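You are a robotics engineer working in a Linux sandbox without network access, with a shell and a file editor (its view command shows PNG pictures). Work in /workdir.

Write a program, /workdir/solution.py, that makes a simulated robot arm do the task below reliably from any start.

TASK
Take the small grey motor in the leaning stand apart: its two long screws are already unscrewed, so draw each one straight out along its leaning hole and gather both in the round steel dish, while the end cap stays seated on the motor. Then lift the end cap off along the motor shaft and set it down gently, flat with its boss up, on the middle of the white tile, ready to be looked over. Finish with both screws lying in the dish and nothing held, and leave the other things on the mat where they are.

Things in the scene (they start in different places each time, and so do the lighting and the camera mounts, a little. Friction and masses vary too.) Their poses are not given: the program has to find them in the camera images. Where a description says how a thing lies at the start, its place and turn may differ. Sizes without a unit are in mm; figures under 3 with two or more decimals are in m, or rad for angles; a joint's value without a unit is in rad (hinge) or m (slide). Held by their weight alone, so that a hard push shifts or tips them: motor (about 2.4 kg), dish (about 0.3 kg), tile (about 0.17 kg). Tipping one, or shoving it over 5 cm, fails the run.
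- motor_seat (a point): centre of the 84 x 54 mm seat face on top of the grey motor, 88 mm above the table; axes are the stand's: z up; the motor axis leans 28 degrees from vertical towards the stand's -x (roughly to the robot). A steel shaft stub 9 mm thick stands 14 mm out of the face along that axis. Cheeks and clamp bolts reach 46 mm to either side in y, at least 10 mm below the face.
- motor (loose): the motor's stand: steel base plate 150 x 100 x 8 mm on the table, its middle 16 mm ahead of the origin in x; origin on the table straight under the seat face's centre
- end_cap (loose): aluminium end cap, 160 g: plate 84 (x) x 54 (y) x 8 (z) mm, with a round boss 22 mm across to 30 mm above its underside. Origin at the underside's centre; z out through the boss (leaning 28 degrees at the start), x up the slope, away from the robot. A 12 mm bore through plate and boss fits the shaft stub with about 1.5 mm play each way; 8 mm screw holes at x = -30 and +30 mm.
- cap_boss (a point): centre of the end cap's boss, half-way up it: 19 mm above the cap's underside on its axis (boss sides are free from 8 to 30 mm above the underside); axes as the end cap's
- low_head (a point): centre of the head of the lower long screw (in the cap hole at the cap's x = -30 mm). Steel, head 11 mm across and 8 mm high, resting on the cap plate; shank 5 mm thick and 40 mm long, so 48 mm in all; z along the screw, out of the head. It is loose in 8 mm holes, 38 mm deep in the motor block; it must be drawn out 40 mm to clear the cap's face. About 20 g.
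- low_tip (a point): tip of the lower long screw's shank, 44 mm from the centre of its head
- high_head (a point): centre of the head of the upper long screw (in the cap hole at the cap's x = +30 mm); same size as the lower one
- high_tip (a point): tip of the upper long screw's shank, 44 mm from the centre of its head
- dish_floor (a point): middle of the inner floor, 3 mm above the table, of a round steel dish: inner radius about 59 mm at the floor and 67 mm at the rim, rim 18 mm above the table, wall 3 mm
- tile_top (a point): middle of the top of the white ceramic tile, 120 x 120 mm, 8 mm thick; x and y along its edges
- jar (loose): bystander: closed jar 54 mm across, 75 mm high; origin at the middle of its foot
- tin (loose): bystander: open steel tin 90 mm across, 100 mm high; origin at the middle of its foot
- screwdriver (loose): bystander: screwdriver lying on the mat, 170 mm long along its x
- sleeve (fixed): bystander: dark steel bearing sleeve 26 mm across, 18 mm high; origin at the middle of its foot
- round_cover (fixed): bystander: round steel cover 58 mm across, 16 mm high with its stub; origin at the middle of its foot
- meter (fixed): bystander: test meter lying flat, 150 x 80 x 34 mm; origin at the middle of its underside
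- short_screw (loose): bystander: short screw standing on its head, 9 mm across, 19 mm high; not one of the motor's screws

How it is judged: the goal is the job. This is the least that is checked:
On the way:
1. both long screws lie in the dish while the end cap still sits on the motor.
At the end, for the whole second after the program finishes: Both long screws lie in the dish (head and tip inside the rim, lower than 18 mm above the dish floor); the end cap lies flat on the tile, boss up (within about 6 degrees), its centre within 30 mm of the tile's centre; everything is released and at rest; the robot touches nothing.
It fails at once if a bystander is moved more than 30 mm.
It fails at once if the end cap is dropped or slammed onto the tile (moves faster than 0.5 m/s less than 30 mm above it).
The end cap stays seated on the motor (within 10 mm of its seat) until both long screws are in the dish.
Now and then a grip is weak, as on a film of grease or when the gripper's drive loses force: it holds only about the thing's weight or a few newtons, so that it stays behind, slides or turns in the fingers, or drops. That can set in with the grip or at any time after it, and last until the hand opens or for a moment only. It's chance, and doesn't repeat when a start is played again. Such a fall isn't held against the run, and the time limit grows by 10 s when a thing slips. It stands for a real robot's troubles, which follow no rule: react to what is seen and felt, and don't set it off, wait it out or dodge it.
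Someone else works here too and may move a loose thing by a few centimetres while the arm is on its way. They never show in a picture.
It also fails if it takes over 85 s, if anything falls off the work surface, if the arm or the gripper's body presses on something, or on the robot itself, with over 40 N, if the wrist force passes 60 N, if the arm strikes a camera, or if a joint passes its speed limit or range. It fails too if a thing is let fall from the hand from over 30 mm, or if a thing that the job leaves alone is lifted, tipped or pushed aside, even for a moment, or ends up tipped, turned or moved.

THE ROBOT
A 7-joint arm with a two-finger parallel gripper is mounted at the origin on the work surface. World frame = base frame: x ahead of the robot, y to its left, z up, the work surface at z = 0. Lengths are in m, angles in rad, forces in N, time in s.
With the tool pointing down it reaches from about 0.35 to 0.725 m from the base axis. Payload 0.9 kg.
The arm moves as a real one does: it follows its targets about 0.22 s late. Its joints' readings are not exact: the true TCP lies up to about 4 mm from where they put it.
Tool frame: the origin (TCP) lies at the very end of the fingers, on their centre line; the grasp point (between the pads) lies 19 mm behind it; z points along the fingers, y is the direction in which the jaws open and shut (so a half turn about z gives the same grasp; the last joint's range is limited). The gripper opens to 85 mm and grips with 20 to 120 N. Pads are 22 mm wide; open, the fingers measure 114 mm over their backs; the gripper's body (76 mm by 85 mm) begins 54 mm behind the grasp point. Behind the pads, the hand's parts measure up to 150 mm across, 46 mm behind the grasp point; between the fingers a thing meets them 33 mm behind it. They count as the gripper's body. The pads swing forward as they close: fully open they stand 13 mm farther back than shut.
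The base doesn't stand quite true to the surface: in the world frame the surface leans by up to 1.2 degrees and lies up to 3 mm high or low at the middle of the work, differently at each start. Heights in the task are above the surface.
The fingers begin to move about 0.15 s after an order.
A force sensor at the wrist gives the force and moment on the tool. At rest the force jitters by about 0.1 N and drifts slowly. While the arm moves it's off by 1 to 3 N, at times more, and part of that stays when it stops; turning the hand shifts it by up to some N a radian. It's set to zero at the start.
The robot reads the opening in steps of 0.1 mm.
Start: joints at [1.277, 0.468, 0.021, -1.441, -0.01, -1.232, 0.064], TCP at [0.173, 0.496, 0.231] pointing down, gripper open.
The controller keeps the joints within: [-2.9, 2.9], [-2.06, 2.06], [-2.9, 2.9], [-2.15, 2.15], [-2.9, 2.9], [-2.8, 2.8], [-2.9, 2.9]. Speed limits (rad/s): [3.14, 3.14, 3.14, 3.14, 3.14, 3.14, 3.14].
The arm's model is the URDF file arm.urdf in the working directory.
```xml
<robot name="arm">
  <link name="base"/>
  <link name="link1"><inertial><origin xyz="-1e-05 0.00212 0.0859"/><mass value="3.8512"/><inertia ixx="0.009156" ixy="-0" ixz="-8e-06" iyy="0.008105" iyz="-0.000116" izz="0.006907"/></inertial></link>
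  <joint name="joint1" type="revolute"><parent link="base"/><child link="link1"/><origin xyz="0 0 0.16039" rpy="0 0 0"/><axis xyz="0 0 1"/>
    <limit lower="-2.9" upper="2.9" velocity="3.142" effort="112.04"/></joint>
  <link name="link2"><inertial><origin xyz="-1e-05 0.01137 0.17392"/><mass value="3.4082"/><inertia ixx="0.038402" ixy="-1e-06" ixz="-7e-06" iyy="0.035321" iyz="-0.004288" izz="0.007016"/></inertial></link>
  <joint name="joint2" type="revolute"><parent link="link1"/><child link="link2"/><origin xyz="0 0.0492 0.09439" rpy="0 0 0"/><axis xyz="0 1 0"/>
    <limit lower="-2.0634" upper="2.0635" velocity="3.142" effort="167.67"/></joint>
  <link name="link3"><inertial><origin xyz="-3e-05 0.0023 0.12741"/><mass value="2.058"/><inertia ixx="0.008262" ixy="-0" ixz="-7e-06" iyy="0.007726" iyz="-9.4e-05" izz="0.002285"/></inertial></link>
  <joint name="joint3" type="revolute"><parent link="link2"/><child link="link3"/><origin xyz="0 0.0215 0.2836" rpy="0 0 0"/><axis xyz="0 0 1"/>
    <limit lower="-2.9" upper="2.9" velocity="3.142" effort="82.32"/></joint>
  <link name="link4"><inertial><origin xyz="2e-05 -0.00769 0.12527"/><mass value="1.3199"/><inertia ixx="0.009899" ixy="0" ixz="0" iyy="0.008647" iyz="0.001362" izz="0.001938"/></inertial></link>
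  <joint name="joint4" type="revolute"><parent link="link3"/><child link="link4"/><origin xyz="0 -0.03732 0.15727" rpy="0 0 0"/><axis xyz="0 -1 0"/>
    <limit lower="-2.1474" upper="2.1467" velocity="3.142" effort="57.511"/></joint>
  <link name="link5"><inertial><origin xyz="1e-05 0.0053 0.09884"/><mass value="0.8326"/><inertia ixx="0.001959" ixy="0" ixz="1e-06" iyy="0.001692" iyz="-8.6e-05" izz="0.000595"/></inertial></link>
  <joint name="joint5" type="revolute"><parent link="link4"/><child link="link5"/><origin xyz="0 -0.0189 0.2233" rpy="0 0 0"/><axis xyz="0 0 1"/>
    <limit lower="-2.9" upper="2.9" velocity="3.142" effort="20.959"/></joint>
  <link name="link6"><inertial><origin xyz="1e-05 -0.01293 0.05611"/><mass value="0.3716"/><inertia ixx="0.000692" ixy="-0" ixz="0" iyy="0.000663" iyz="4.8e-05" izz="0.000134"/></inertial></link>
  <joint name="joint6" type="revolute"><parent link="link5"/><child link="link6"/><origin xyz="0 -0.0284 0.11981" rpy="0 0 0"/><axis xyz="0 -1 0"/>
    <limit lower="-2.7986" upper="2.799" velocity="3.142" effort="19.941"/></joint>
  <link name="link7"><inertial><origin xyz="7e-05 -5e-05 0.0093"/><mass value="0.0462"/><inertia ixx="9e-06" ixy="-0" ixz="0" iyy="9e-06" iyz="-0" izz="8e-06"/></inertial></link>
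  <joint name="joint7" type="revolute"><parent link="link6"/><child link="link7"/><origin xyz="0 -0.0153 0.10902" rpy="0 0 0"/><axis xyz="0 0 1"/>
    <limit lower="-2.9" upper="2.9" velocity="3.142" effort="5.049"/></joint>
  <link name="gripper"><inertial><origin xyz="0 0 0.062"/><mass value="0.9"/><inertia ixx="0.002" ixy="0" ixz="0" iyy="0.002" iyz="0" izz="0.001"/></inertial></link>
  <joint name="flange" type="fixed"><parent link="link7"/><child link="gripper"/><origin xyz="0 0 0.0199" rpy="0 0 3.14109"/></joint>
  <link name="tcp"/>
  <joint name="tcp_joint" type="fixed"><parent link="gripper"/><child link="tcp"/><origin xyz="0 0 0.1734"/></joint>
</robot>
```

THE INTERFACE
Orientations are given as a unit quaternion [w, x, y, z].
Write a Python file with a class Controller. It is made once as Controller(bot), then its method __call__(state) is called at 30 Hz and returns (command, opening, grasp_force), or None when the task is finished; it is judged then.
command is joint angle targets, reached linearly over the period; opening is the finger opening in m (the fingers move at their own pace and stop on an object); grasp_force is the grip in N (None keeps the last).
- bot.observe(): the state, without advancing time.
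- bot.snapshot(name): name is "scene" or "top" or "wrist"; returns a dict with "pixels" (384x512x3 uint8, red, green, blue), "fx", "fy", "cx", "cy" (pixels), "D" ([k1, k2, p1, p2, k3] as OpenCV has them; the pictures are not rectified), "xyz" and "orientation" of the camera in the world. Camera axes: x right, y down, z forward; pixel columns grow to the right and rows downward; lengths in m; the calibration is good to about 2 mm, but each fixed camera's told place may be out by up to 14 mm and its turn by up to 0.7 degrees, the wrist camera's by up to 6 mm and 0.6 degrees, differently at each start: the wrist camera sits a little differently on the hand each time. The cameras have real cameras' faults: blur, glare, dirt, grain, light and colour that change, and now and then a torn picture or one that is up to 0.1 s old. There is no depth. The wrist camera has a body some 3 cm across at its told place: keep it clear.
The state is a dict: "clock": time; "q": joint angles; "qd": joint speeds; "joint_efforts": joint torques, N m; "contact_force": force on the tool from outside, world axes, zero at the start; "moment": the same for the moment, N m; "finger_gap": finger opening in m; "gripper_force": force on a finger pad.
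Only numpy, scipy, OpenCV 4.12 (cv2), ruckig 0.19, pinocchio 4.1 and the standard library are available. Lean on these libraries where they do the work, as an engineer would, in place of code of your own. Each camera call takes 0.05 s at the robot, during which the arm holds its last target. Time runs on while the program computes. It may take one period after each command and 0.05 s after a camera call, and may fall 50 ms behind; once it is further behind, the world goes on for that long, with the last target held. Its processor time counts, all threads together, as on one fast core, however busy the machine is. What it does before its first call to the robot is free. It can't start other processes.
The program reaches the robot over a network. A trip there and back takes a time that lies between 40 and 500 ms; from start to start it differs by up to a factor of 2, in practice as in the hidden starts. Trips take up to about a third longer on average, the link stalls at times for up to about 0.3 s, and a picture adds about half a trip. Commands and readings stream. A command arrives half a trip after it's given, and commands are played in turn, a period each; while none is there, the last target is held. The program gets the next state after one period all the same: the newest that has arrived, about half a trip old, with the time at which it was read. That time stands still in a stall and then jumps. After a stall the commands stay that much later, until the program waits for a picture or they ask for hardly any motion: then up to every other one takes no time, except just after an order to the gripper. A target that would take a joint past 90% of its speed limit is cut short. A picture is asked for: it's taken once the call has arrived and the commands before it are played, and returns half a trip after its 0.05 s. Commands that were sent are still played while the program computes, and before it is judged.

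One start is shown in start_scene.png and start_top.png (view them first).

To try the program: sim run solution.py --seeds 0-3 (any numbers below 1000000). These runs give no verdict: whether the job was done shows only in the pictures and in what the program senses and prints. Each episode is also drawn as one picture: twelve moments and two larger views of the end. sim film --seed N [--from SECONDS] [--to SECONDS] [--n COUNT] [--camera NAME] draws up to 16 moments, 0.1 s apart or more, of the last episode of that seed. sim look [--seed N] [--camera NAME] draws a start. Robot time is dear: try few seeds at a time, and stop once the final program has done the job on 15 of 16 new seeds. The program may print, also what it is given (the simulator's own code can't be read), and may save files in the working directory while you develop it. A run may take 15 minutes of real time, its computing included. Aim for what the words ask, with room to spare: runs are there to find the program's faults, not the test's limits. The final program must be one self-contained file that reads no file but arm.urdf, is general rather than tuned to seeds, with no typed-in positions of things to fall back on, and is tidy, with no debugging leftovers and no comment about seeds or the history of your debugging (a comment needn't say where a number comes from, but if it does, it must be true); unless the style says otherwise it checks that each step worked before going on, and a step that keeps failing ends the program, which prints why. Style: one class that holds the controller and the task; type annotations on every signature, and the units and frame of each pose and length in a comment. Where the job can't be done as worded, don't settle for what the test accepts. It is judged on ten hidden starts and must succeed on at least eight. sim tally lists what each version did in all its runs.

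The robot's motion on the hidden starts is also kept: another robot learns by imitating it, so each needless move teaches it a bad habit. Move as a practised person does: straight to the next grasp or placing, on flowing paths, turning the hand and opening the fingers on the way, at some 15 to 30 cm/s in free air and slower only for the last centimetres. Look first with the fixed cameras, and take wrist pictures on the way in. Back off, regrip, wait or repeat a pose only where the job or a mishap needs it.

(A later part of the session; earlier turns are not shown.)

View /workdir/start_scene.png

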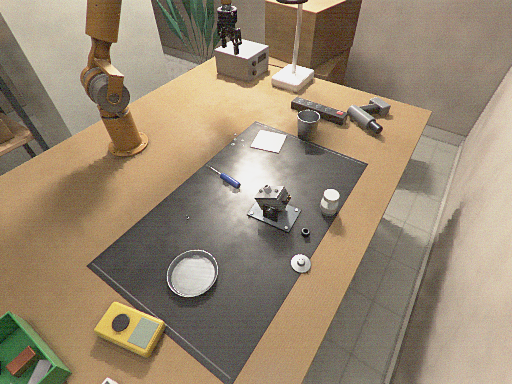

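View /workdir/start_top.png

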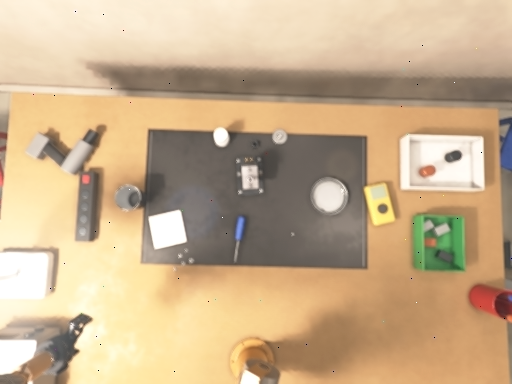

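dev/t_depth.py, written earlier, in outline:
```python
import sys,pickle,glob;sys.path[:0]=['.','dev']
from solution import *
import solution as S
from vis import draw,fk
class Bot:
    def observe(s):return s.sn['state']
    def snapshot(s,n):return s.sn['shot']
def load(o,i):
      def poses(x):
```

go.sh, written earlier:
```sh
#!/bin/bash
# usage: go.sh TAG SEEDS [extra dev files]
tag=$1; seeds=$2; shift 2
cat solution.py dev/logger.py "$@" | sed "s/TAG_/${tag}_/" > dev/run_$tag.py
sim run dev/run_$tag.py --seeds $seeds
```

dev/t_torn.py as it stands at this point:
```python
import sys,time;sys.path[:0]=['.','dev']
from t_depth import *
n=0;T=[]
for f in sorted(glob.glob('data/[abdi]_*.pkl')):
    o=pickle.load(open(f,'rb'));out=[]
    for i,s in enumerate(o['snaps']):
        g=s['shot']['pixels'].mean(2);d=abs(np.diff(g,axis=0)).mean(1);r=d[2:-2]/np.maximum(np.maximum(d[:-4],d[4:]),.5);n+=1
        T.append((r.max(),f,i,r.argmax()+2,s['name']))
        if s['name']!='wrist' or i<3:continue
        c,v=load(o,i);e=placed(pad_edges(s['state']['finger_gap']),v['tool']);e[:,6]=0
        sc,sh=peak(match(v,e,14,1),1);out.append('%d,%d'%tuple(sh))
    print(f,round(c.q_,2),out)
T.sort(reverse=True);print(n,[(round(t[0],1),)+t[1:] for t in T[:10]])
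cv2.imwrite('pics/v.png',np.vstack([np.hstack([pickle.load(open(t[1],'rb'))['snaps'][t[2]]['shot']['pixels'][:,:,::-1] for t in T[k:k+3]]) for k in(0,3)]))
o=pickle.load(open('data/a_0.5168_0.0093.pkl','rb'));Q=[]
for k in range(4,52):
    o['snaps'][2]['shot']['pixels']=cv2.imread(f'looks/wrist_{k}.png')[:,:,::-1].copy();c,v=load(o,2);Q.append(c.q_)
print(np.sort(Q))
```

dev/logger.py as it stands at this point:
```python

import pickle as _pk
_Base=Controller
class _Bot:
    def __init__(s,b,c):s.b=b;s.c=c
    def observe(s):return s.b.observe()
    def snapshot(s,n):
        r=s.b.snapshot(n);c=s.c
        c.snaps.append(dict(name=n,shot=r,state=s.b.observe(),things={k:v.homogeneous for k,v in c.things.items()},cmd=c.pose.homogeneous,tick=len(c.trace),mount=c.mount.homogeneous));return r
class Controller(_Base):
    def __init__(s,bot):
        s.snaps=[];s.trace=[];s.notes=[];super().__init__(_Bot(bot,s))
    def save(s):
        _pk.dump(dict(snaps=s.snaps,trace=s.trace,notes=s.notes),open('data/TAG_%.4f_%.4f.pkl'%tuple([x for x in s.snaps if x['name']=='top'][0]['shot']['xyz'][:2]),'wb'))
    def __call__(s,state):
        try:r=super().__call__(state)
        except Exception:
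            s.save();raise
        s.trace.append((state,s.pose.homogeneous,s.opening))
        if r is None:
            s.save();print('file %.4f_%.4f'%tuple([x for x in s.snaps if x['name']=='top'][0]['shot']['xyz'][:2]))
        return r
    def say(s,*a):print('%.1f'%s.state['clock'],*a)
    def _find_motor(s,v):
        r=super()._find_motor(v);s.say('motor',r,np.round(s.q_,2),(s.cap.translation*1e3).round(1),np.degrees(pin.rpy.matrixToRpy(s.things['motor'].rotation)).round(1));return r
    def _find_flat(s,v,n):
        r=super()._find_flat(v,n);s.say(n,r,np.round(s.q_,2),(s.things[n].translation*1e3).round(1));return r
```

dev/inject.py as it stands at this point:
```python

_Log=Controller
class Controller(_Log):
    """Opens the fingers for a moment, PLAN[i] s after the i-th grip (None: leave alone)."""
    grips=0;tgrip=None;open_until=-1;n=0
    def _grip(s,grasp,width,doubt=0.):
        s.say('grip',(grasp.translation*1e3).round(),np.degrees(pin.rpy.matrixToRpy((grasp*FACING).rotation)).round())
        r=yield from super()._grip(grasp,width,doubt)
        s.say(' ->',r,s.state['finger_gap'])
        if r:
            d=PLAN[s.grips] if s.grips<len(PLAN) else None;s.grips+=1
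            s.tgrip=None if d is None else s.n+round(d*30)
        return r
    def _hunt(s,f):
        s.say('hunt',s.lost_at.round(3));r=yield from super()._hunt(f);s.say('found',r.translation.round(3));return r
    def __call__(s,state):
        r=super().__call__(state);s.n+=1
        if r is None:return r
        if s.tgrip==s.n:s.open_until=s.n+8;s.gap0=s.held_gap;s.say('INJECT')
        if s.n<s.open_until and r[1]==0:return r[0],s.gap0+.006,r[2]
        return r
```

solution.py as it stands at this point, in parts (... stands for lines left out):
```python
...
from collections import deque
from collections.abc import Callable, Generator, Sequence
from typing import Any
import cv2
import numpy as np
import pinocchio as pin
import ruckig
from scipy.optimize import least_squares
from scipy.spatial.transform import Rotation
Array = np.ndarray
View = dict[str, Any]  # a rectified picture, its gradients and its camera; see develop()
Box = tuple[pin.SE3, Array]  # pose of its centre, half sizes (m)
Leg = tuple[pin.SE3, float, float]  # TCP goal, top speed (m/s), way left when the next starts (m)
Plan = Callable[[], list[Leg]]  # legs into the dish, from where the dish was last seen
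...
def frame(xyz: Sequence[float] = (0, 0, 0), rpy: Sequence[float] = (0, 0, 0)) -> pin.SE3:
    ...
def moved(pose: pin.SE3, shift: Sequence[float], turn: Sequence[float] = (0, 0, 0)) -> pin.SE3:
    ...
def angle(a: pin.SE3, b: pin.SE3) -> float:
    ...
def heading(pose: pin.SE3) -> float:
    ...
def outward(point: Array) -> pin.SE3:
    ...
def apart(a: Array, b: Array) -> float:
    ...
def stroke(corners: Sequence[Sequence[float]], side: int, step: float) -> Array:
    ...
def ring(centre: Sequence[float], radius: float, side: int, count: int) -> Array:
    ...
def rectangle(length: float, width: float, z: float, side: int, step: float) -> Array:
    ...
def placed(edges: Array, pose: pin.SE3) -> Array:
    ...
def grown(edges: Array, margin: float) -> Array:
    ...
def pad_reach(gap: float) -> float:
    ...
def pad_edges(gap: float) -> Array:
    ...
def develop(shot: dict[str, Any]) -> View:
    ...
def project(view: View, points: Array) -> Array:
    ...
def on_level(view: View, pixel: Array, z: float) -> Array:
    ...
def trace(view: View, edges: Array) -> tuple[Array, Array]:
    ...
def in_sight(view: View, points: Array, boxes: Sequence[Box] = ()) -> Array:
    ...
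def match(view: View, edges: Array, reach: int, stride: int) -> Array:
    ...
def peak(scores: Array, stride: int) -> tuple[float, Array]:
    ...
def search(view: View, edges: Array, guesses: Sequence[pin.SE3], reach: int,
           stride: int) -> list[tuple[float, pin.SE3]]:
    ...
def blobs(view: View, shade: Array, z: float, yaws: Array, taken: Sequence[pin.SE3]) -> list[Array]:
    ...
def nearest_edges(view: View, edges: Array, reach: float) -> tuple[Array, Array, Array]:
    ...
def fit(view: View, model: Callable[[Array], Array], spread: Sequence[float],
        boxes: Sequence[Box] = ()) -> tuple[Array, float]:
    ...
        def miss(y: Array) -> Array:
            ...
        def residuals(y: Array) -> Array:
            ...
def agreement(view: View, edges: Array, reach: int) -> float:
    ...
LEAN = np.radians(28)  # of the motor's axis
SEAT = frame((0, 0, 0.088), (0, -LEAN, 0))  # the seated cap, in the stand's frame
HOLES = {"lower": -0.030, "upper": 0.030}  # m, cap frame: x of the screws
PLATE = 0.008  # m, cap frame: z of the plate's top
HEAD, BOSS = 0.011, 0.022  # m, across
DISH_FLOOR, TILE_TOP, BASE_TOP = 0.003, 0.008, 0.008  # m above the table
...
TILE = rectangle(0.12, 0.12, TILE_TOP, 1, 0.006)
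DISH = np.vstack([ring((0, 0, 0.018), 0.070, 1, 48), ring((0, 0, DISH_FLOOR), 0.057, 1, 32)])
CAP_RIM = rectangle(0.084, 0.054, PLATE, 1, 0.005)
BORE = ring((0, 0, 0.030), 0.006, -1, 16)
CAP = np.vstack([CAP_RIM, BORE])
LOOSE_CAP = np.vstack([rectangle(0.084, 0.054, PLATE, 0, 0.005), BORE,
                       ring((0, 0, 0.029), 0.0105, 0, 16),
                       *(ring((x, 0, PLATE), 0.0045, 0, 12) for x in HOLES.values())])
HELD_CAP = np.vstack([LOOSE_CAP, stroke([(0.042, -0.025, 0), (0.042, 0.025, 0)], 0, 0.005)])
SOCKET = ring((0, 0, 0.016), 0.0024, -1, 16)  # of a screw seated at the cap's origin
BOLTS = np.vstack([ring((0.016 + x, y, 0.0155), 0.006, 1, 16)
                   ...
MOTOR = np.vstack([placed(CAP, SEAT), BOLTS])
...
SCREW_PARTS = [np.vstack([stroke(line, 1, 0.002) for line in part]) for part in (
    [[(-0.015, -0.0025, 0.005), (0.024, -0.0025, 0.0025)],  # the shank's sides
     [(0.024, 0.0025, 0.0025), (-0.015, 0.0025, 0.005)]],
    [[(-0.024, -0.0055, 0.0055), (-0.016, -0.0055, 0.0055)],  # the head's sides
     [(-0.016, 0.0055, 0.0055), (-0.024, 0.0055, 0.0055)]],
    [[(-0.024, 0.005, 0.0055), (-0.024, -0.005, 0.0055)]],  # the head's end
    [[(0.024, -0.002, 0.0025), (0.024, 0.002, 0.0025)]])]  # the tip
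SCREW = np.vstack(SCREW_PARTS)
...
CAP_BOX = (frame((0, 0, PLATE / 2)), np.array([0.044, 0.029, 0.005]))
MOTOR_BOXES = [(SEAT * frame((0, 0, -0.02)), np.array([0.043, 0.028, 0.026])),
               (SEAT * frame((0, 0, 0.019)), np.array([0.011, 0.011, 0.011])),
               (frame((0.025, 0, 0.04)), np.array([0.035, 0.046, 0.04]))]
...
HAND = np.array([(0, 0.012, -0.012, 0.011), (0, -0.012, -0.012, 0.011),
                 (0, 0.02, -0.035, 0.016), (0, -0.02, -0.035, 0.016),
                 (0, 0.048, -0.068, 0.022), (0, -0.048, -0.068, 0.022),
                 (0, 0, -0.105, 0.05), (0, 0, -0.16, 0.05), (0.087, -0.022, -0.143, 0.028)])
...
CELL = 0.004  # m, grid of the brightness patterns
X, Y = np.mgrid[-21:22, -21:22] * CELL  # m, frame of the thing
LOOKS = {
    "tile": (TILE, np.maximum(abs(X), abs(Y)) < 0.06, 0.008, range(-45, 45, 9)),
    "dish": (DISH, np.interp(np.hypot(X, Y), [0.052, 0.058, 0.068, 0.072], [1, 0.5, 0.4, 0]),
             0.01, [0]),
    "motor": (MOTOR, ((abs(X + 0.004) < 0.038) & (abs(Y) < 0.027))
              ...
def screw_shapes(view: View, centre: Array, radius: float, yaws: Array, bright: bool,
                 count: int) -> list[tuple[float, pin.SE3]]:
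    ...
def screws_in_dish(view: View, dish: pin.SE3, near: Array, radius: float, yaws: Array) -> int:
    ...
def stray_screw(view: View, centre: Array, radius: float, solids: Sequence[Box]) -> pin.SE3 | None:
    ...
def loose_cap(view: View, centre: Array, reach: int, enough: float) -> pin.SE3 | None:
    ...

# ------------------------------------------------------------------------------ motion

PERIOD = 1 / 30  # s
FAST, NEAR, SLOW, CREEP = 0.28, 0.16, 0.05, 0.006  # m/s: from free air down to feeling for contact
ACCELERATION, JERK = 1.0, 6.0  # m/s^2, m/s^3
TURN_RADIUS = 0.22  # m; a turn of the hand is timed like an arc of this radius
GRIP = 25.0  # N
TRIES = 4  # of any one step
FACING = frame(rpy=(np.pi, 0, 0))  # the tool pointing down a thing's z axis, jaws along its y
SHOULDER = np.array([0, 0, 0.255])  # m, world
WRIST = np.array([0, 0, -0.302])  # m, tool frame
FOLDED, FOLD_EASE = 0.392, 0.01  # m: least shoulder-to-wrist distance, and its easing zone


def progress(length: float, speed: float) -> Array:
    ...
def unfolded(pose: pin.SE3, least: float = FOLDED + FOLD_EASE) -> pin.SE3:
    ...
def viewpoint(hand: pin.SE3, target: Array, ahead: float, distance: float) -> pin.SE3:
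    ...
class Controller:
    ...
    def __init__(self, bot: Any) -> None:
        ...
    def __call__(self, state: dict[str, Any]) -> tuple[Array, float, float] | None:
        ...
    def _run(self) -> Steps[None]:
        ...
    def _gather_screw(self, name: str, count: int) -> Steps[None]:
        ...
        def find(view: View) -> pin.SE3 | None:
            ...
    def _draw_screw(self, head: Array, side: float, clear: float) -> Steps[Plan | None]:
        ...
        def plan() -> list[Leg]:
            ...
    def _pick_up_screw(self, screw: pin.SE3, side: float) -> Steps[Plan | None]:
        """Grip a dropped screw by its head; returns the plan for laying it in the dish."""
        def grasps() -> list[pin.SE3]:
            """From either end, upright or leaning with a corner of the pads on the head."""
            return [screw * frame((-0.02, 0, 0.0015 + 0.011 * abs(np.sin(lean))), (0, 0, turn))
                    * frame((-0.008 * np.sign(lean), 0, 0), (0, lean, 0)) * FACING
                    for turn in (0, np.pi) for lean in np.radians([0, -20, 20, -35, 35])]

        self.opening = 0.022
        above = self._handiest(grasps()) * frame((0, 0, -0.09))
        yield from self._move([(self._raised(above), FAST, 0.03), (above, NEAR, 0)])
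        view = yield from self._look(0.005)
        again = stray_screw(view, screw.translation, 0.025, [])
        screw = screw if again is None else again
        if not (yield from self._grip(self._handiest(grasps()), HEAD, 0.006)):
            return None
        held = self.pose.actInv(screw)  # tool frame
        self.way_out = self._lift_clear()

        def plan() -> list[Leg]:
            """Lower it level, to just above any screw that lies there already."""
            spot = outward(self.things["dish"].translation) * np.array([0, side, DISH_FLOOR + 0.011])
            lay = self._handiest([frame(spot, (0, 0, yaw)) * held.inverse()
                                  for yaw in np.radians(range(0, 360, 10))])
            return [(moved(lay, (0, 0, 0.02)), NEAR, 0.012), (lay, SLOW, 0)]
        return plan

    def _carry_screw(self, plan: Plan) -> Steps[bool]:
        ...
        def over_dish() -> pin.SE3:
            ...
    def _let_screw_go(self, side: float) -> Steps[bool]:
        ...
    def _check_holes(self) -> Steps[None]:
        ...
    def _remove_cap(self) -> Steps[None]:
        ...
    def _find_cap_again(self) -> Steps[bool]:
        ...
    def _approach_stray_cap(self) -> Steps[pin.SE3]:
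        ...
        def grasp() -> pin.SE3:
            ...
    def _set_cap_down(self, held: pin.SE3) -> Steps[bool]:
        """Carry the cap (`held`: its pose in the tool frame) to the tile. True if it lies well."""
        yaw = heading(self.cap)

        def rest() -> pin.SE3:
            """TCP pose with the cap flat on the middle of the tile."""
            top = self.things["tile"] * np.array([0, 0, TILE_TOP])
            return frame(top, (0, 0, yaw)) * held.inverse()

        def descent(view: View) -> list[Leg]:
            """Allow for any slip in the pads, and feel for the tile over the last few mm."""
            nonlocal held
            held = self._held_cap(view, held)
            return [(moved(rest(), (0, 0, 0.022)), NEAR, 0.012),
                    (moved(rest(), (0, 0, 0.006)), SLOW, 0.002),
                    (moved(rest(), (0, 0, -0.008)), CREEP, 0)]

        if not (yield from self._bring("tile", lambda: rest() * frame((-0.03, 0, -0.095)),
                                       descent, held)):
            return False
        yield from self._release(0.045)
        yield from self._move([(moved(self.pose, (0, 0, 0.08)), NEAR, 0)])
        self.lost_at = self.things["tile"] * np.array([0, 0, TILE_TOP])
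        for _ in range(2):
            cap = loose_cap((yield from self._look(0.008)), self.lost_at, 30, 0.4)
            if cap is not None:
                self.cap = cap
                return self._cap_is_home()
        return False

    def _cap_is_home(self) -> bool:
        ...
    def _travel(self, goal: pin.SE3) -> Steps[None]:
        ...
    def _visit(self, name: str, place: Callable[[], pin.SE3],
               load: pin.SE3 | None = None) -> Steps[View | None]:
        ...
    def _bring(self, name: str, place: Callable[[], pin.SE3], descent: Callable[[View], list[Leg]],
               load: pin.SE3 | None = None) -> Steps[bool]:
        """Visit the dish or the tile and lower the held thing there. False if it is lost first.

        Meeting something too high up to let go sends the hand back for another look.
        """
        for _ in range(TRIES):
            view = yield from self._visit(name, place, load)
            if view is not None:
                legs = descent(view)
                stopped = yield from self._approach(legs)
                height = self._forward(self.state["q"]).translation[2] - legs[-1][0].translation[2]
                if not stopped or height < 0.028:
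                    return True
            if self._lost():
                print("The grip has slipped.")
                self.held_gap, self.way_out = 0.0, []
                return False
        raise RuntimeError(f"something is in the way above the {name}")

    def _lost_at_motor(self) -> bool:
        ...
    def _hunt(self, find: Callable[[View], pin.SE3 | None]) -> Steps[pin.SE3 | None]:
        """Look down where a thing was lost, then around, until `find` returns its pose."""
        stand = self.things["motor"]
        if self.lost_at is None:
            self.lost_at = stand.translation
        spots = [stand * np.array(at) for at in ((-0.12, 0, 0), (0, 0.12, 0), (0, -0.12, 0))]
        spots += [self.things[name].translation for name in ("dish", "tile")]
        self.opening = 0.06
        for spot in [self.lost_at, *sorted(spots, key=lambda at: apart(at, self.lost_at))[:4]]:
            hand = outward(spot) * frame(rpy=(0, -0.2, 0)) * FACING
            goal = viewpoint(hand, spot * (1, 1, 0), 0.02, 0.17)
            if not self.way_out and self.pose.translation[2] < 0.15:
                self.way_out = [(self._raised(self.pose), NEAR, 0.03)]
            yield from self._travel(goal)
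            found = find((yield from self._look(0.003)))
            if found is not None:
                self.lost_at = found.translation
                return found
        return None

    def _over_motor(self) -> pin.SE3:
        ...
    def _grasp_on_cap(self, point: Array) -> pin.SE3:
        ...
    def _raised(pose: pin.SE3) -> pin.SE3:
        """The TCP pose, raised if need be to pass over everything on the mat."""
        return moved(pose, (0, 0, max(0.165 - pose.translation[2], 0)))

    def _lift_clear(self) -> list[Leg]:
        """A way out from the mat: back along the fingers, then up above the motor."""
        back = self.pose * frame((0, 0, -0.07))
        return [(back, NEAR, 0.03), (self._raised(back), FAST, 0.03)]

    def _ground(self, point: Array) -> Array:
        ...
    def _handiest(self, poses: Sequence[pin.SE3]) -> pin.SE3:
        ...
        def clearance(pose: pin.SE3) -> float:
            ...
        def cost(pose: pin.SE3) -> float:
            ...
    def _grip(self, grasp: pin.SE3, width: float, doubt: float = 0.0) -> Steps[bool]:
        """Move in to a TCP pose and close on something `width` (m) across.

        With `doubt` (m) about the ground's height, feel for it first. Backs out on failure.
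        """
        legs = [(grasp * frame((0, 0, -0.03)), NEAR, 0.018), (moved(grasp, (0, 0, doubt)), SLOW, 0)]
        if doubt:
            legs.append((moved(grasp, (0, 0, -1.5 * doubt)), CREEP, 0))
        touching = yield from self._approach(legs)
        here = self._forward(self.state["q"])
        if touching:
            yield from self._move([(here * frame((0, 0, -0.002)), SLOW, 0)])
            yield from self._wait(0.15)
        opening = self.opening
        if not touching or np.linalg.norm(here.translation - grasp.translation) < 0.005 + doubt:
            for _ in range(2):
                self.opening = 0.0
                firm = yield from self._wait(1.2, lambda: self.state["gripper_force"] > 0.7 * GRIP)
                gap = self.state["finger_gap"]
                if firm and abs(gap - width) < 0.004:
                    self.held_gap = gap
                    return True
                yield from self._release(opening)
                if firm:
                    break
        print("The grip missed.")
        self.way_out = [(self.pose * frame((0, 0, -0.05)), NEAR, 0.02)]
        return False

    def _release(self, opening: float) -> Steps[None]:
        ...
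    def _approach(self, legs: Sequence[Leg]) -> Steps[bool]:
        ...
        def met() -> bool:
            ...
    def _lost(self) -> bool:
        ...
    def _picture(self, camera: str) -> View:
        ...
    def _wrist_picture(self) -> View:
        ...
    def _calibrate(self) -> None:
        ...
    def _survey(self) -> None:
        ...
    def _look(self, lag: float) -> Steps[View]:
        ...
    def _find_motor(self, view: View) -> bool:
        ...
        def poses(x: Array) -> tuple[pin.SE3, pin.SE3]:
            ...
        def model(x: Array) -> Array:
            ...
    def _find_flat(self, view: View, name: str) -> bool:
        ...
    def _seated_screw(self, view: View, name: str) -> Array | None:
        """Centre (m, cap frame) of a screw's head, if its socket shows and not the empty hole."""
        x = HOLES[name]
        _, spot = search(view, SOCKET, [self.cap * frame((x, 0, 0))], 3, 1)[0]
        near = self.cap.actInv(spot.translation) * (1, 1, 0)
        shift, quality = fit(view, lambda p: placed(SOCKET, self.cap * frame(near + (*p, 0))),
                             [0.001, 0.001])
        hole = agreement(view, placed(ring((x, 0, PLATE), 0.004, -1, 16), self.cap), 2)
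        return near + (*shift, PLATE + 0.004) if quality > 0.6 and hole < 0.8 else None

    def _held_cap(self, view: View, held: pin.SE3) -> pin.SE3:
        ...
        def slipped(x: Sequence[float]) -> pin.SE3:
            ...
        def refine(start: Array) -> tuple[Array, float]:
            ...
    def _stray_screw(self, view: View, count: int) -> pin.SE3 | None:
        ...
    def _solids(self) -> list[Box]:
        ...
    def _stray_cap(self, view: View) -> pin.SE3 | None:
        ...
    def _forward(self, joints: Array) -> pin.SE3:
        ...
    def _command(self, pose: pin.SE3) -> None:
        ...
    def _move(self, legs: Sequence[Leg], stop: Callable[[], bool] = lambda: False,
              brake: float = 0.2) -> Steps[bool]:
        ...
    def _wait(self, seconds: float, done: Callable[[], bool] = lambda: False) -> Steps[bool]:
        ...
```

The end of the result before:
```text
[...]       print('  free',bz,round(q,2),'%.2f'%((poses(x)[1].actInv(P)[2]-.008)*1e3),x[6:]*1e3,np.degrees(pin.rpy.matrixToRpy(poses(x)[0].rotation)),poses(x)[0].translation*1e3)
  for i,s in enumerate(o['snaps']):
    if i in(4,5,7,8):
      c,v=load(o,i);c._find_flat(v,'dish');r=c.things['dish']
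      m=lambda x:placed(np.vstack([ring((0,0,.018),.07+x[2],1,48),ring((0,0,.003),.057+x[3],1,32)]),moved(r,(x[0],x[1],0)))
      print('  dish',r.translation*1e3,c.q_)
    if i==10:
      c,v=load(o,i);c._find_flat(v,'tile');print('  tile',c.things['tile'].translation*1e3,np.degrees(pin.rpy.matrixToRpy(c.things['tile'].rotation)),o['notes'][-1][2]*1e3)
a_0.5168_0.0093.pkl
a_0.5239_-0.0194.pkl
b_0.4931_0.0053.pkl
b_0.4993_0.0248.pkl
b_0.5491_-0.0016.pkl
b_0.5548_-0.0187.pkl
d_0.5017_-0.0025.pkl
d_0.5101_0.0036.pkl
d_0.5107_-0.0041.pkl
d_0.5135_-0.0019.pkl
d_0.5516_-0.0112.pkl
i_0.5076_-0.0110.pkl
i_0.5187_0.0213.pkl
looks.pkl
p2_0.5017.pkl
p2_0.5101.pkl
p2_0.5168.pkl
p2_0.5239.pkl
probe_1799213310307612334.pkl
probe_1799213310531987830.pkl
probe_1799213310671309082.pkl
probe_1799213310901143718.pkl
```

```bash
cd /workdir && cat > /tmp/edit2.py <<'EOF'
s=open('solution.py').read()
def rep(a,b):
    global s
    assert s.count(a)==1,(s.count(a),a)
    s=s.replace(a,b)
rep('''        """A way out from the mat: back along the fingers, then up above the motor."""
        back = self.pose * frame((0, 0, -0.07))
''','''        """A way out from anywhere low: back along the fingers, then up above the motor."""
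        back = self.pose * frame((0, 0, -np.clip(SAFE_HEIGHT - self.pose.translation[2], 0, 0.07)))
''')
rep('max(0.165 - pose.translation[2], 0)','max(SAFE_HEIGHT - pose.translation[2], 0)')
rep('GRIP = 25.0  # N\n','SAFE_HEIGHT = 0.165  # m, world: a TCP this high passes over everything on the mat\nGRIP = 25.0  # N\n')
rep('"""The TCP pose, raised if need be to pass over everything on the mat."""','"""The TCP pose, raised to the safe height if it is lower."""')
rep('''            if not self.way_out and self.pose.translation[2] < 0.15:
                self.way_out = [(self._raised(self.pose), NEAR, 0.03)]
            yield from self._travel(goal)
''','''            yield from self._travel(goal)
''')
rep('''            goal = viewpoint(hand, spot * (1, 1, 0), 0.02, 0.17)
            yield from self._travel(goal)
''','''            yield from self._travel(viewpoint(hand, spot * (1, 1, 0), 0.02, 0.17))
''')
rep('self.held_gap, self.way_out = 0.0, []','self.held_gap, self.way_out = 0.0, self._lift_clear()')
rep('self.way_out = [(self.pose * frame((0, 0, -0.05)), NEAR, 0.02)]','self.way_out = self._lift_clear()')
rep('''        self.lost_at = self.things["tile"] * np.array([0, 0, TILE_TOP])
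''','''        self.way_out = self._lift_clear()
        self.lost_at = self.things["tile"] * np.array([0, 0, TILE_TOP])
''')
open('solution.py','w').write(s)
EOF
python3 /tmp/edit2.py
cat > dev/t_seat.py <<'EOF'
from t_depth import *
for f in sorted(glob.glob('data/[abdi]_*.pkl')+glob.glob('data/[e-hj-kn]_*.pkl')):
  o=pickle.load(open(f,'rb'));print(f)
  for i,s in enumerate(o['snaps']):
    if i<3 or s['name']!='wrist' or 'motor' not in s['things']:continue
    over=pin.SE3(s['things']['motor'])*SEAT*frame((-0.02,0,0.105))
    if np.linalg.norm(over.translation-s['cmd'][:3,3])>.03:continue
    c,v=load(o,i)
    if not c._find_motor(v):print('  ',i,'no motor');continue
    out=[]
    for n,x in HOLES.items():
        sc,spot=search(v,SOCKET,[c.cap*frame((x,0,0))],3,1)[0]
        near=c.cap.actInv(spot.translation)*(1,1,0)
        sh,q=fit(v,lambda p:placed(SOCKET,c.cap*frame(near+(*p,0))),[.001,.001])
        hole=agreement(v,placed(ring((x,0,PLATE),.004,-1,16),c.cap),2)
        out.append('%s sc%.2f q%.2f hole%.2f %s'%(n,sc,q,hole,c._seated_screw(v,n) is not None))
    print('  ',i,' | '.join(out))
EOF
cd /workdir && PYTHONPATH=dev python3 dev/t_seat.py
```

```text
Traceback (most recent call last):
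  File "/workdir/dev/t_seat.py", line 1, in <module>
    from t_depth import *
  File "/workdir/dev/t_depth.py", line 2, in <module>
    from solution import *
  File "/workdir/solution.py", line 11, in <module>
    import cv2
ModuleNotFoundError: No module named 'cv2'
```

```bash
cd /workdir && python3 dev/t_seat.py
```

```text
data/a_0.5168_0.0093.pkl
   3 lower sc0.98 q0.99 hole0.21 True | upper sc0.99 q1.00 hole0.42 True
   6 lower sc0.98 q0.99 hole0.23 True | upper sc0.80 q0.28 hole0.96 False
   9 lower sc0.81 q0.37 hole0.98 False | upper sc0.75 q0.43 hole0.97 False
data/a_0.5239_-0.0194.pkl
   3 lower sc0.98 q1.00 hole0.12 True | upper sc0.98 q1.00 hole0.33 True
   6 lower sc0.98 q1.00 hole0.30 True | upper sc0.93 q0.37 hole0.98 False
   9 lower sc0.75 q0.50 hole0.98 False | upper sc0.90 q0.50 hole0.99 False
data/b_0.4931_0.0053.pkl
   3 lower sc0.98 q1.00 hole0.19 True | upper sc0.99 q1.00 hole0.26 True
   6 lower sc0.68 q0.44 hole0.98 False | upper sc0.98 q1.00 hole0.17 True
   9 lower sc0.77 q0.37 hole0.98 False | upper sc0.79 q0.37 hole0.99 False
data/b_0.4993_0.0248.pkl
   3 lower sc0.99 q1.00 hole0.14 True | upper sc0.99 q1.00 hole0.62 True
   6 lower sc0.75 q0.50 hole0.98 False | upper sc1.00 q1.00 hole0.60 True
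   9 lower sc0.66 q0.44 hole0.98 False | upper sc0.93 q0.37 hole0.98 False
data/b_0.5491_-0.0016.pkl
   3 lower sc0.97 q1.00 hole0.03 True | upper sc0.99 q1.00 hole0.30 True
   6 lower sc0.81 q0.49 hole0.99 False | upper sc0.99 q1.00 hole0.36 True
   9 lower sc0.77 q0.42 hole0.99 False | upper sc0.84 q0.25 hole0.99 False
data/b_0.5548_-0.0187.pkl
   3 lower sc0.99 q1.00 hole0.10 True | upper sc0.98 q1.00 hole0.47 True
   6 lower sc0.42 q0.37 hole0.99 False | upper sc0.98 q1.00 hole0.43 True
   9 lower sc0.43 q0.44 hole0.99 False | upper sc0.90 q0.12 hole0.98 False
data/d_0.5017_-0.0025.pkl
   3 lower sc0.98 q1.00 hole0.07 True | upper sc0.99 q1.00 hole0.40 True
   6 lower sc0.63 q0.50 hole0.99 False | upper sc0.98 q1.00 hole0.42 True
   9 lower sc0.69 q0.50 hole0.97 False | upper sc0.87 q0.37 hole0.99 False
data/d_0.5101_0.0036.pkl
   3 lower sc0.98 q1.00 hole-0.13 True | upper sc0.98 q1.00 hole0.54 True
data/d_0.5107_-0.0041.pkl
   3 lower sc0.98 q1.00 hole0.23 True | upper sc0.99 q1.00 hole0.39 True
   6 lower sc0.74 q0.37 hole0.98 False | upper sc0.99 q1.00 hole0.47 True
   9 lower sc0.64 q0.44 hole0.98 False | upper sc0.80 q0.25 hole0.99 False
data/d_0.5135_-0.0019.pkl
   3 lower sc0.98 q1.00 hole0.24 True | upper sc0.99 q1.00 hole0.53 True
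   6 lower sc0.39 q0.44 hole0.98 False | upper sc0.99 q1.00 hole0.30 True
   9 lower sc0.57 q0.50 hole0.99 False | upper sc0.82 q0.50 hole0.99 False
data/d_0.5516_-0.0112.pkl
   3 lower sc0.98 q0.99 hole0.29 True | upper sc0.99 q1.00 hole0.39 True
   6 lower sc0.67 q0.44 hole0.98 False | upper sc0.98 q0.99 hole0.38 True
   9 lower sc0.55 q0.46 hole0.98 False | upper sc0.65 q0.44 hole0.99 False
data/i_0.5076_-0.0110.pkl
   3 lower sc0.97 q0.99 hole0.09 True | upper sc0.99 q1.00 hole0.30 True
data/i_0.5187_0.0213.pkl
   3 lower sc0.98 q0.99 hole0.07 True | upper sc0.98 q0.99 hole0.32 True
   4 lower sc0.98 q0.99 hole0.11 True | upper sc0.99 q1.00 hole0.19 True
   10 lower sc0.60 q0.39 hole0.97 False | upper sc0.99 q1.00 hole0.28 True
   17 lower sc0.60 q0.43 hole0.97 False | upper sc0.79 q0.49 hole0.97 False
```

```bash
cd /workdir && sed -i 's/if quality > 0.6 and hole < 0.8 else None/if quality > 0.7 and hole < 0.8 else None/' solution.py && python3 - <<'EOF'
s=open('dev/logger.py').read()
s=s.replace('_Base=Controller','''_Base=Controller
_fit=fit;_Q=[0]
def fit(*a,**k):
    r=_fit(*a,**k);_Q[0]=r[1];return r
''').replace('s.q_','_Q[0]')
s+='''    def _let_screw_go(s,side):
        r=yield from super()._let_screw_go(side);s.say('let go',r);return r
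    def _cap_is_home(s):
        r=super()._cap_is_home();s.say('home',r,np.round(_Q[0],2),(s.things['tile'].actInv(s.cap).translation*1e3).round(1));return r
    def _held_cap(s,v,h):
        r=super()._held_cap(v,h);s.say('held',np.round(_Q[0],2),((h.inverse()*r).translation*1e3).round(1),np.degrees(angle(h,r)).round(1));return r
'''
open('dev/logger.py','w').write(s)
s=open('dev/inject.py').read()
s=s.replace("s.say('found',r.translation.round(3))","s.say('found',r and r.translation.round(3))".replace("r and r.","None if r is None else r."))
s=s.replace("s.say('hunt',s.lost_at.round(3))","s.say('hunt',s.lost_at)")
s=s.replace("s.open_until=s.n+8;","s.open_until=s.n+(8 if s.held_gap<.015 else 14);")
open('dev/inject.py','w').write(s)
EOF
echo "PLAN=[0.45,None,0.45,None,0.1,None]" > dev/plan.py; dev/go.sh i 15 dev/inject.py dev/plan.py
```

```text
seed 15: ran (43.58 s, 1.03 s of it while the program computed)
  peaks (forces smoothed over 0.04 s; joint_speed as a share of its limit): {'wrist_N': 13.88, 'joint_speed': 0.35}
  printed:
    3.8 motor True 0.95 [600.8  -9.3  84. ] [  0.7   0.1 -22.7]
    3.8 grip [572.   3.  79.] [  1. -28. -23.]
    5.5  -> True 0.008652
    6.0 INJECT
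    The grip has slipped.
    8.7 motor True 0.92 [600.9  -9.3  83.5] [  1.    0.2 -22.7]
    8.7 grip [572.   3.  78.] [  1. -28. -23.]
    10.7  -> True 0.008754999999999999
    13.0 dish True 0.81 [ 518.5 -206.7  -10.2]
    15.3 let go True
    17.3 motor True 0.96 [601.   -9.3  83.7] [  1.    0.2 -22.7]
    17.3 grip [621. -18. 107.] [  1. -28. -23.]
    19.2  -> True 0.008754999999999999
    19.6 INJECT
    The grip has slipped.
    21.6 motor True 0.94 [600.9  -9.3  83.8] [  0.9   0.2 -22.7]
    21.6 grip [621. -18. 106.] [  1. -28. -23.]
    23.5  -> True 0.008754999999999999
    25.7 dish True 0.79 [ 519.  -204.9   -9.5]
    28.1 let go True
    30.2 motor True 0.93 [601.2  -8.8  83.4] [  0.9   0.2 -23. ]
    30.2 home False 0.12 [ 104.4 -267.8   83.4]
    30.2 grip [596.  -7.  94.] [  1. -28. -24.]
    31.9  -> True 0.020394
    32.0 INJECT
    The grip has slipped.
    34.2 motor True 0.95 [601.2  -9.   83.6] [  0.8   0.2 -22.5]
    34.2 home False 0.95 [ 104.4 -267.9   83.6]
    34.2 grip [596.  -7.  94.] [  1. -28. -23.]
    36.0  -> True 0.020394
    38.6 tile True 1.0 [538.1 261.4  -1.7]
    38.6 held 0.75 [0. 0. 0.] 0.0
    42.1 home True 0.74 [ 0.6  0.3 10.5]
    Done: both screws lie in the dish and the cap lies on the tile.
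    file 0.5076_-0.0110
seed 15 drawn, picture: /workdir/pics/film_22_15.png
1 run
```

View /workdir/pics/film_22_15.png

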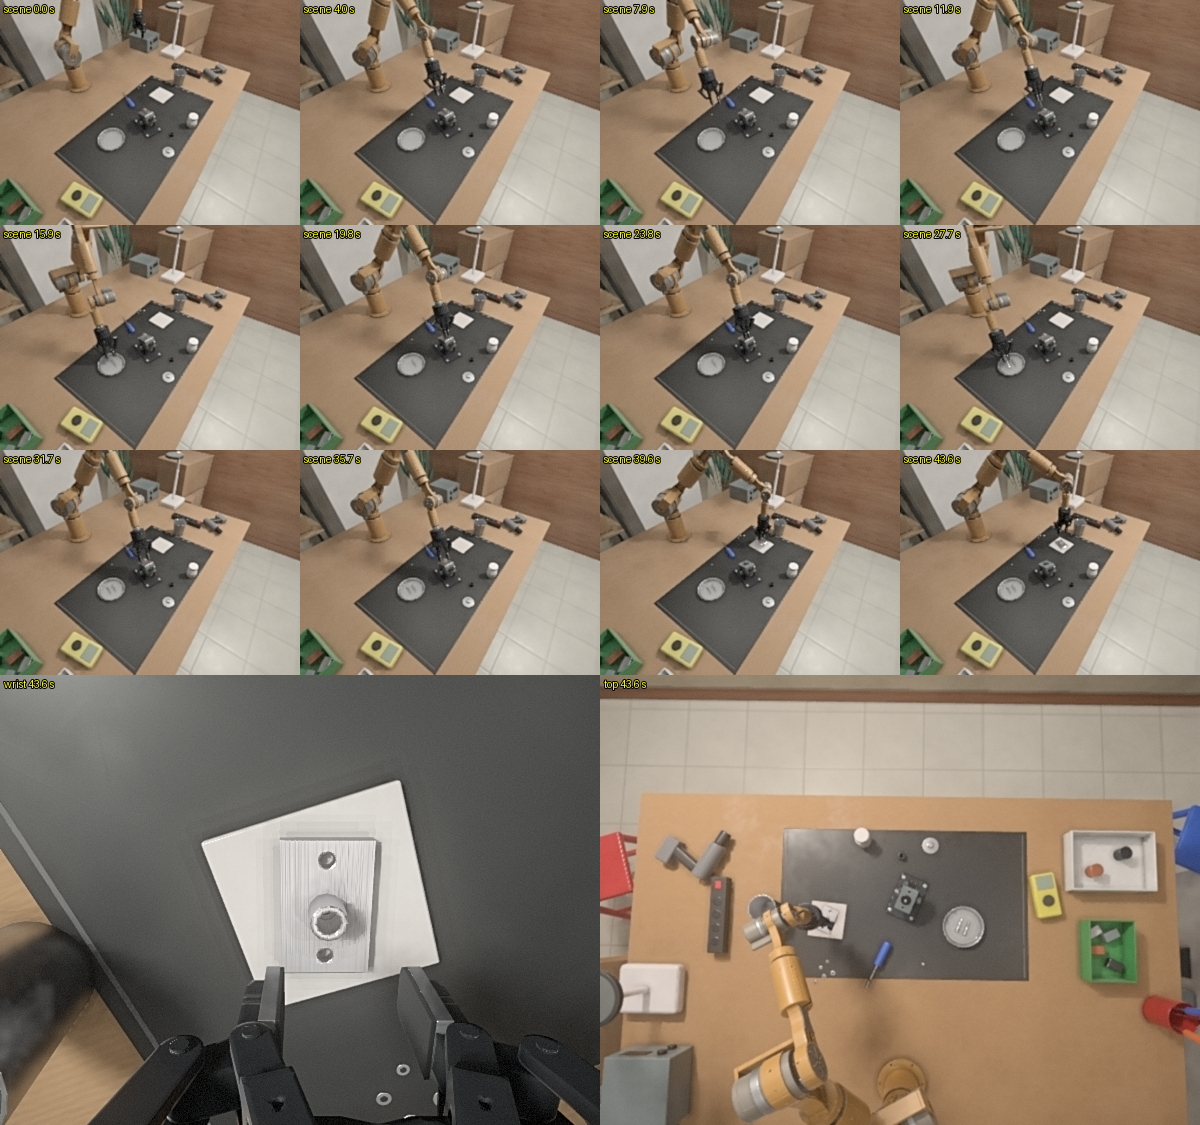

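```bash
cd /workdir && cat dev/tr.py; python3 dev/tr.py i_0.5076 5.3 9 3
```

```text
import sys,pickle,glob;sys.path.insert(0,'dev')
from vis import *
o=pickle.load(open(glob.glob(f'data/{sys.argv[1]}*.pkl')[0],'rb'));a,b=map(float,sys.argv[2:4]);k=int(sys.argv[4]) if len(sys.argv)>4 else 2
for st,c,op in o['trace'][::k]:
    if a<st['clock']<b:
        T=fk(st['q']);print('%.2f'%st['clock'],'cmd',(c[:3,3]*1e3).round(1),'lag',((c[:3,3]-T.translation)@T.rotation*1e3).round(1),'F',st['contact_force'].round(1),'Ft',(st['contact_force']@T.rotation).round(1),'op %.0f gap %.1f gf %.1f'%(op*1e3,st['finger_gap']*1e3,st['gripper_force']))
5.33 cmd [571.9   2.7  79. ] lag [ 0.5 -0.4  2.9] F [ 0.1 -0.5  0.6] Ft [ 0.5  0.5 -0.4] op 0 gap 26.0 gf 0.0
5.44 cmd [571.9   2.7  79. ] lag [ 0.4 -0.3  0.8] F [-0.1 -0.6  0.4] Ft [ 0.3  0.6 -0.2] op 0 gap 21.3 gf 0.0
5.54 cmd [571.9   2.7  79. ] lag [ 0.1 -0.2  0.4] F [-2.4  0.2  3.7] Ft [-0.3  0.7 -4.3] op 0 gap 8.7 gf 24.4
5.64 cmd [571.1   3.   80.7] lag [ 0.1 -0.2 -1.5] F [-2.5  0.6  3.5] Ft [-0.6  0.4 -4.3] op 0 gap 8.7 gf 24.4
5.73 cmd [569.1   3.7  84.6] lag [ 0.  -0.1 -5.9] F [-2.8  0.6  3.7] Ft [-0.8  0.5 -4.6] op 0 gap 8.7 gf 24.4
5.84 cmd [566.6   4.7  89.7] lag [  0.   -0.1 -11.7] F [-2.9 -0.   4.1] Ft [-0.5  1.1 -4.9] op 0 gap 8.7 gf 24.4
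5.94 cmd [561.7   6.7  99.7] lag [  0.   -0.1 -23. ] F [-2.8 -0.2  3.8] Ft [-0.5  1.2 -4.6] op 0 gap 8.7 gf 24.4
6.04 cmd [555.1   9.2 113.1] lag [  0.2   0.5 -36.2] F [-0.1  0.  -0.2] Ft [-0.2  0.   0.1] op 0 gap 8.7 gf 24.3
6.13 cmd [548.4  11.9 126.7] lag [ -0.6   1.3 -46.2] F [-0.4 -0.5 -0.4] Ft [-0.4  0.7  0.3] op 0 gap 8.7 gf 24.3
6.24 cmd [541.   12.4 139.9] lag [ -0.4   3.1 -50.3] F [ 1.  -1.   0.9] Ft [ 1.6  0.5 -0.2] op 0 gap 9.2 gf 15.6
6.33 cmd [531.6   5.7 151.1] lag [ -0.6  12.6 -50.8] F [-0.4  0.6  0.2] Ft [-0.5 -0.4 -0.4] op 0 gap 14.6 gf 0.0
6.43 cmd [521.1 -10.6 156.7] lag [ -0.9  31.7 -42.6] F [-0.1 -0.8  1.4] Ft [ 0.9  0.8 -1.1] op 0 gap 14.6 gf 0.0
6.53 cmd [511.9 -34.5 154.4] lag [ -1.4  56.  -25.8] F [-0.1  0.9 -0.2] Ft [-0.5 -0.8  0. ] op 0 gap 11.1 gf 0.0
6.57 cmd [503.9 -60.4 148.5] lag [ -1.8  81.7 -15. ] F [-1.2  1.4  0.4] Ft [-1.2 -0.8 -1.1] op 0 gap 6.3 gf 0.0
6.57 cmd [495.9 -86.4 142.4] lag [ -2.1 108.8  -8.7] F [-1.2  1.4  0.4] Ft [-1.2 -0.8 -1.1] op 0 gap 6.3 gf 0.0
6.84 cmd [ 488.5 -110.7  136.7] lag [-2.3 98.  19.7] F [-0.7 -0.5  0.2] Ft [-0.3  0.7 -0.4] op 0 gap 0.0 gf 0.0
6.94 cmd [ 485.3 -121.1  134.3] lag [ -1.8 102.5  22.8] F [-0.3 -0.4  0.3] Ft [-0.   0.4 -0.3] op 0 gap 0.0 gf 0.0
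7.04 cmd [ 485.3 -121.1  134.3] lag [-3.  97.4 21.6] F [-0.4  0.9  1.2] Ft [-0.1 -0.7 -1.3] op 26 gap 0.0 gf 0.0
7.14 cmd [ 484.5 -120.7  136.2] lag [-2.8 81.2 15.8] F [ 0.5  1.  -0.2] Ft [ 0.  -1.2  0.2] op 26 gap 0.0 gf 0.0
7.24 cmd [ 482.1 -117.5  144.9] lag [-1.1 55.5  1.2] F [ 0.7 -0.4  0.8] Ft [ 1.   0.1 -0.3] op 26 gap 0.0 gf 0.0
7.34 cmd [ 481.9 -107.4  156.1] lag [  1.3  21.  -16.3] F [ 0.5 -0.5  0.7] Ft [ 0.9  0.2 -0.4] op 26 gap 0.0 gf 0.0
7.44 cmd [487.  -89.4 163.6] lag [  3.7 -16.9 -27.8] F [ 0.2 -0.8  0.4] Ft [ 0.7  0.7 -0.2] op 26 gap 0.0 gf 0.0
7.54 cmd [497.6 -66.2 165.8] lag [  6.2 -51.5 -31. ] F [-0.7 -0.7  1. ] Ft [ 0.1  0.9 -1.1] op 26 gap 4.7 gf 0.0
7.63 cmd [509.8 -41.8 166.3] lag [  8.4 -80.8 -29.2] F [-0.2 -1.6  0. ] Ft [0.4 1.6 0.2] op 26 gap 18.3 gf 0.0
7.72 cmd [521.7 -18.  166.7] lag [  12.2 -106.3  -23.6] F [ 0.  -1.3 -0.7] Ft [0.2 1.2 0.9] op 26 gap 26.0 gf 0.0
7.84 cmd [531.3   1.3 167. ] lag [  13.4 -121.9  -12.5] F [ 0.3 -2.7  1.5] Ft [ 1.8  2.4 -0.8] op 26 gap 26.0 gf 0.0
7.93 cmd [536.9  12.5 167.2] lag [  11.8 -121.5   -4.2] F [-0.4 -2.5  0.2] Ft [0.6 2.4 0. ] op 26 gap 26.0 gf 0.0
8.04 cmd [538.7  16.1 167.3] lag [   8.  -102.4    1.9] F [-0.3 -0.3  1.7] Ft [ 0.6  0.4 -1.6] op 26 gap 26.0 gf 0.0
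8.13 cmd [538.8  16.3 167.3] lag [  5.9 -79.7   2.9] F [-1.5  1.3  1.9] Ft [-0.8 -0.7 -2.5] op 26 gap 26.0 gf 0.0
8.24 cmd [538.8  16.3 167.3] lag [  4.  -51.8   2.5] F [ 0.3 -0.1  0.3] Ft [ 0.4 -0.  -0.1] op 26 gap 26.0 gf 0.0
8.34 cmd [538.8  16.3 167.3] lag [  2.6 -29.    2. ] F [-1.5  0.5 -0.7] Ft [-1.7  0.1 -0.1] op 26 gap 26.0 gf 0.0
8.43 cmd [538.8  16.3 167.3] lag [  1.9 -15.    1.7] F [-0.3 -0.2  0. ] Ft [-0.1  0.3 -0.1] op 26 gap 26.0 gf 0.0
8.84 cmd [538.9  16.3 167.1] lag [ 0.1 -0.8  0.5] F [-0.1 -0.2  0.3] Ft [ 0.2  0.3 -0.3] op 26 gap 26.0 gf 0.0
8.93 cmd [540.1  15.8 163.3] lag [-0.6 -0.5  4.3] F [-0.1 -0.4  0.3] Ft [ 0.2  0.4 -0.2] op 26 gap 26.0 gf 0.0
```

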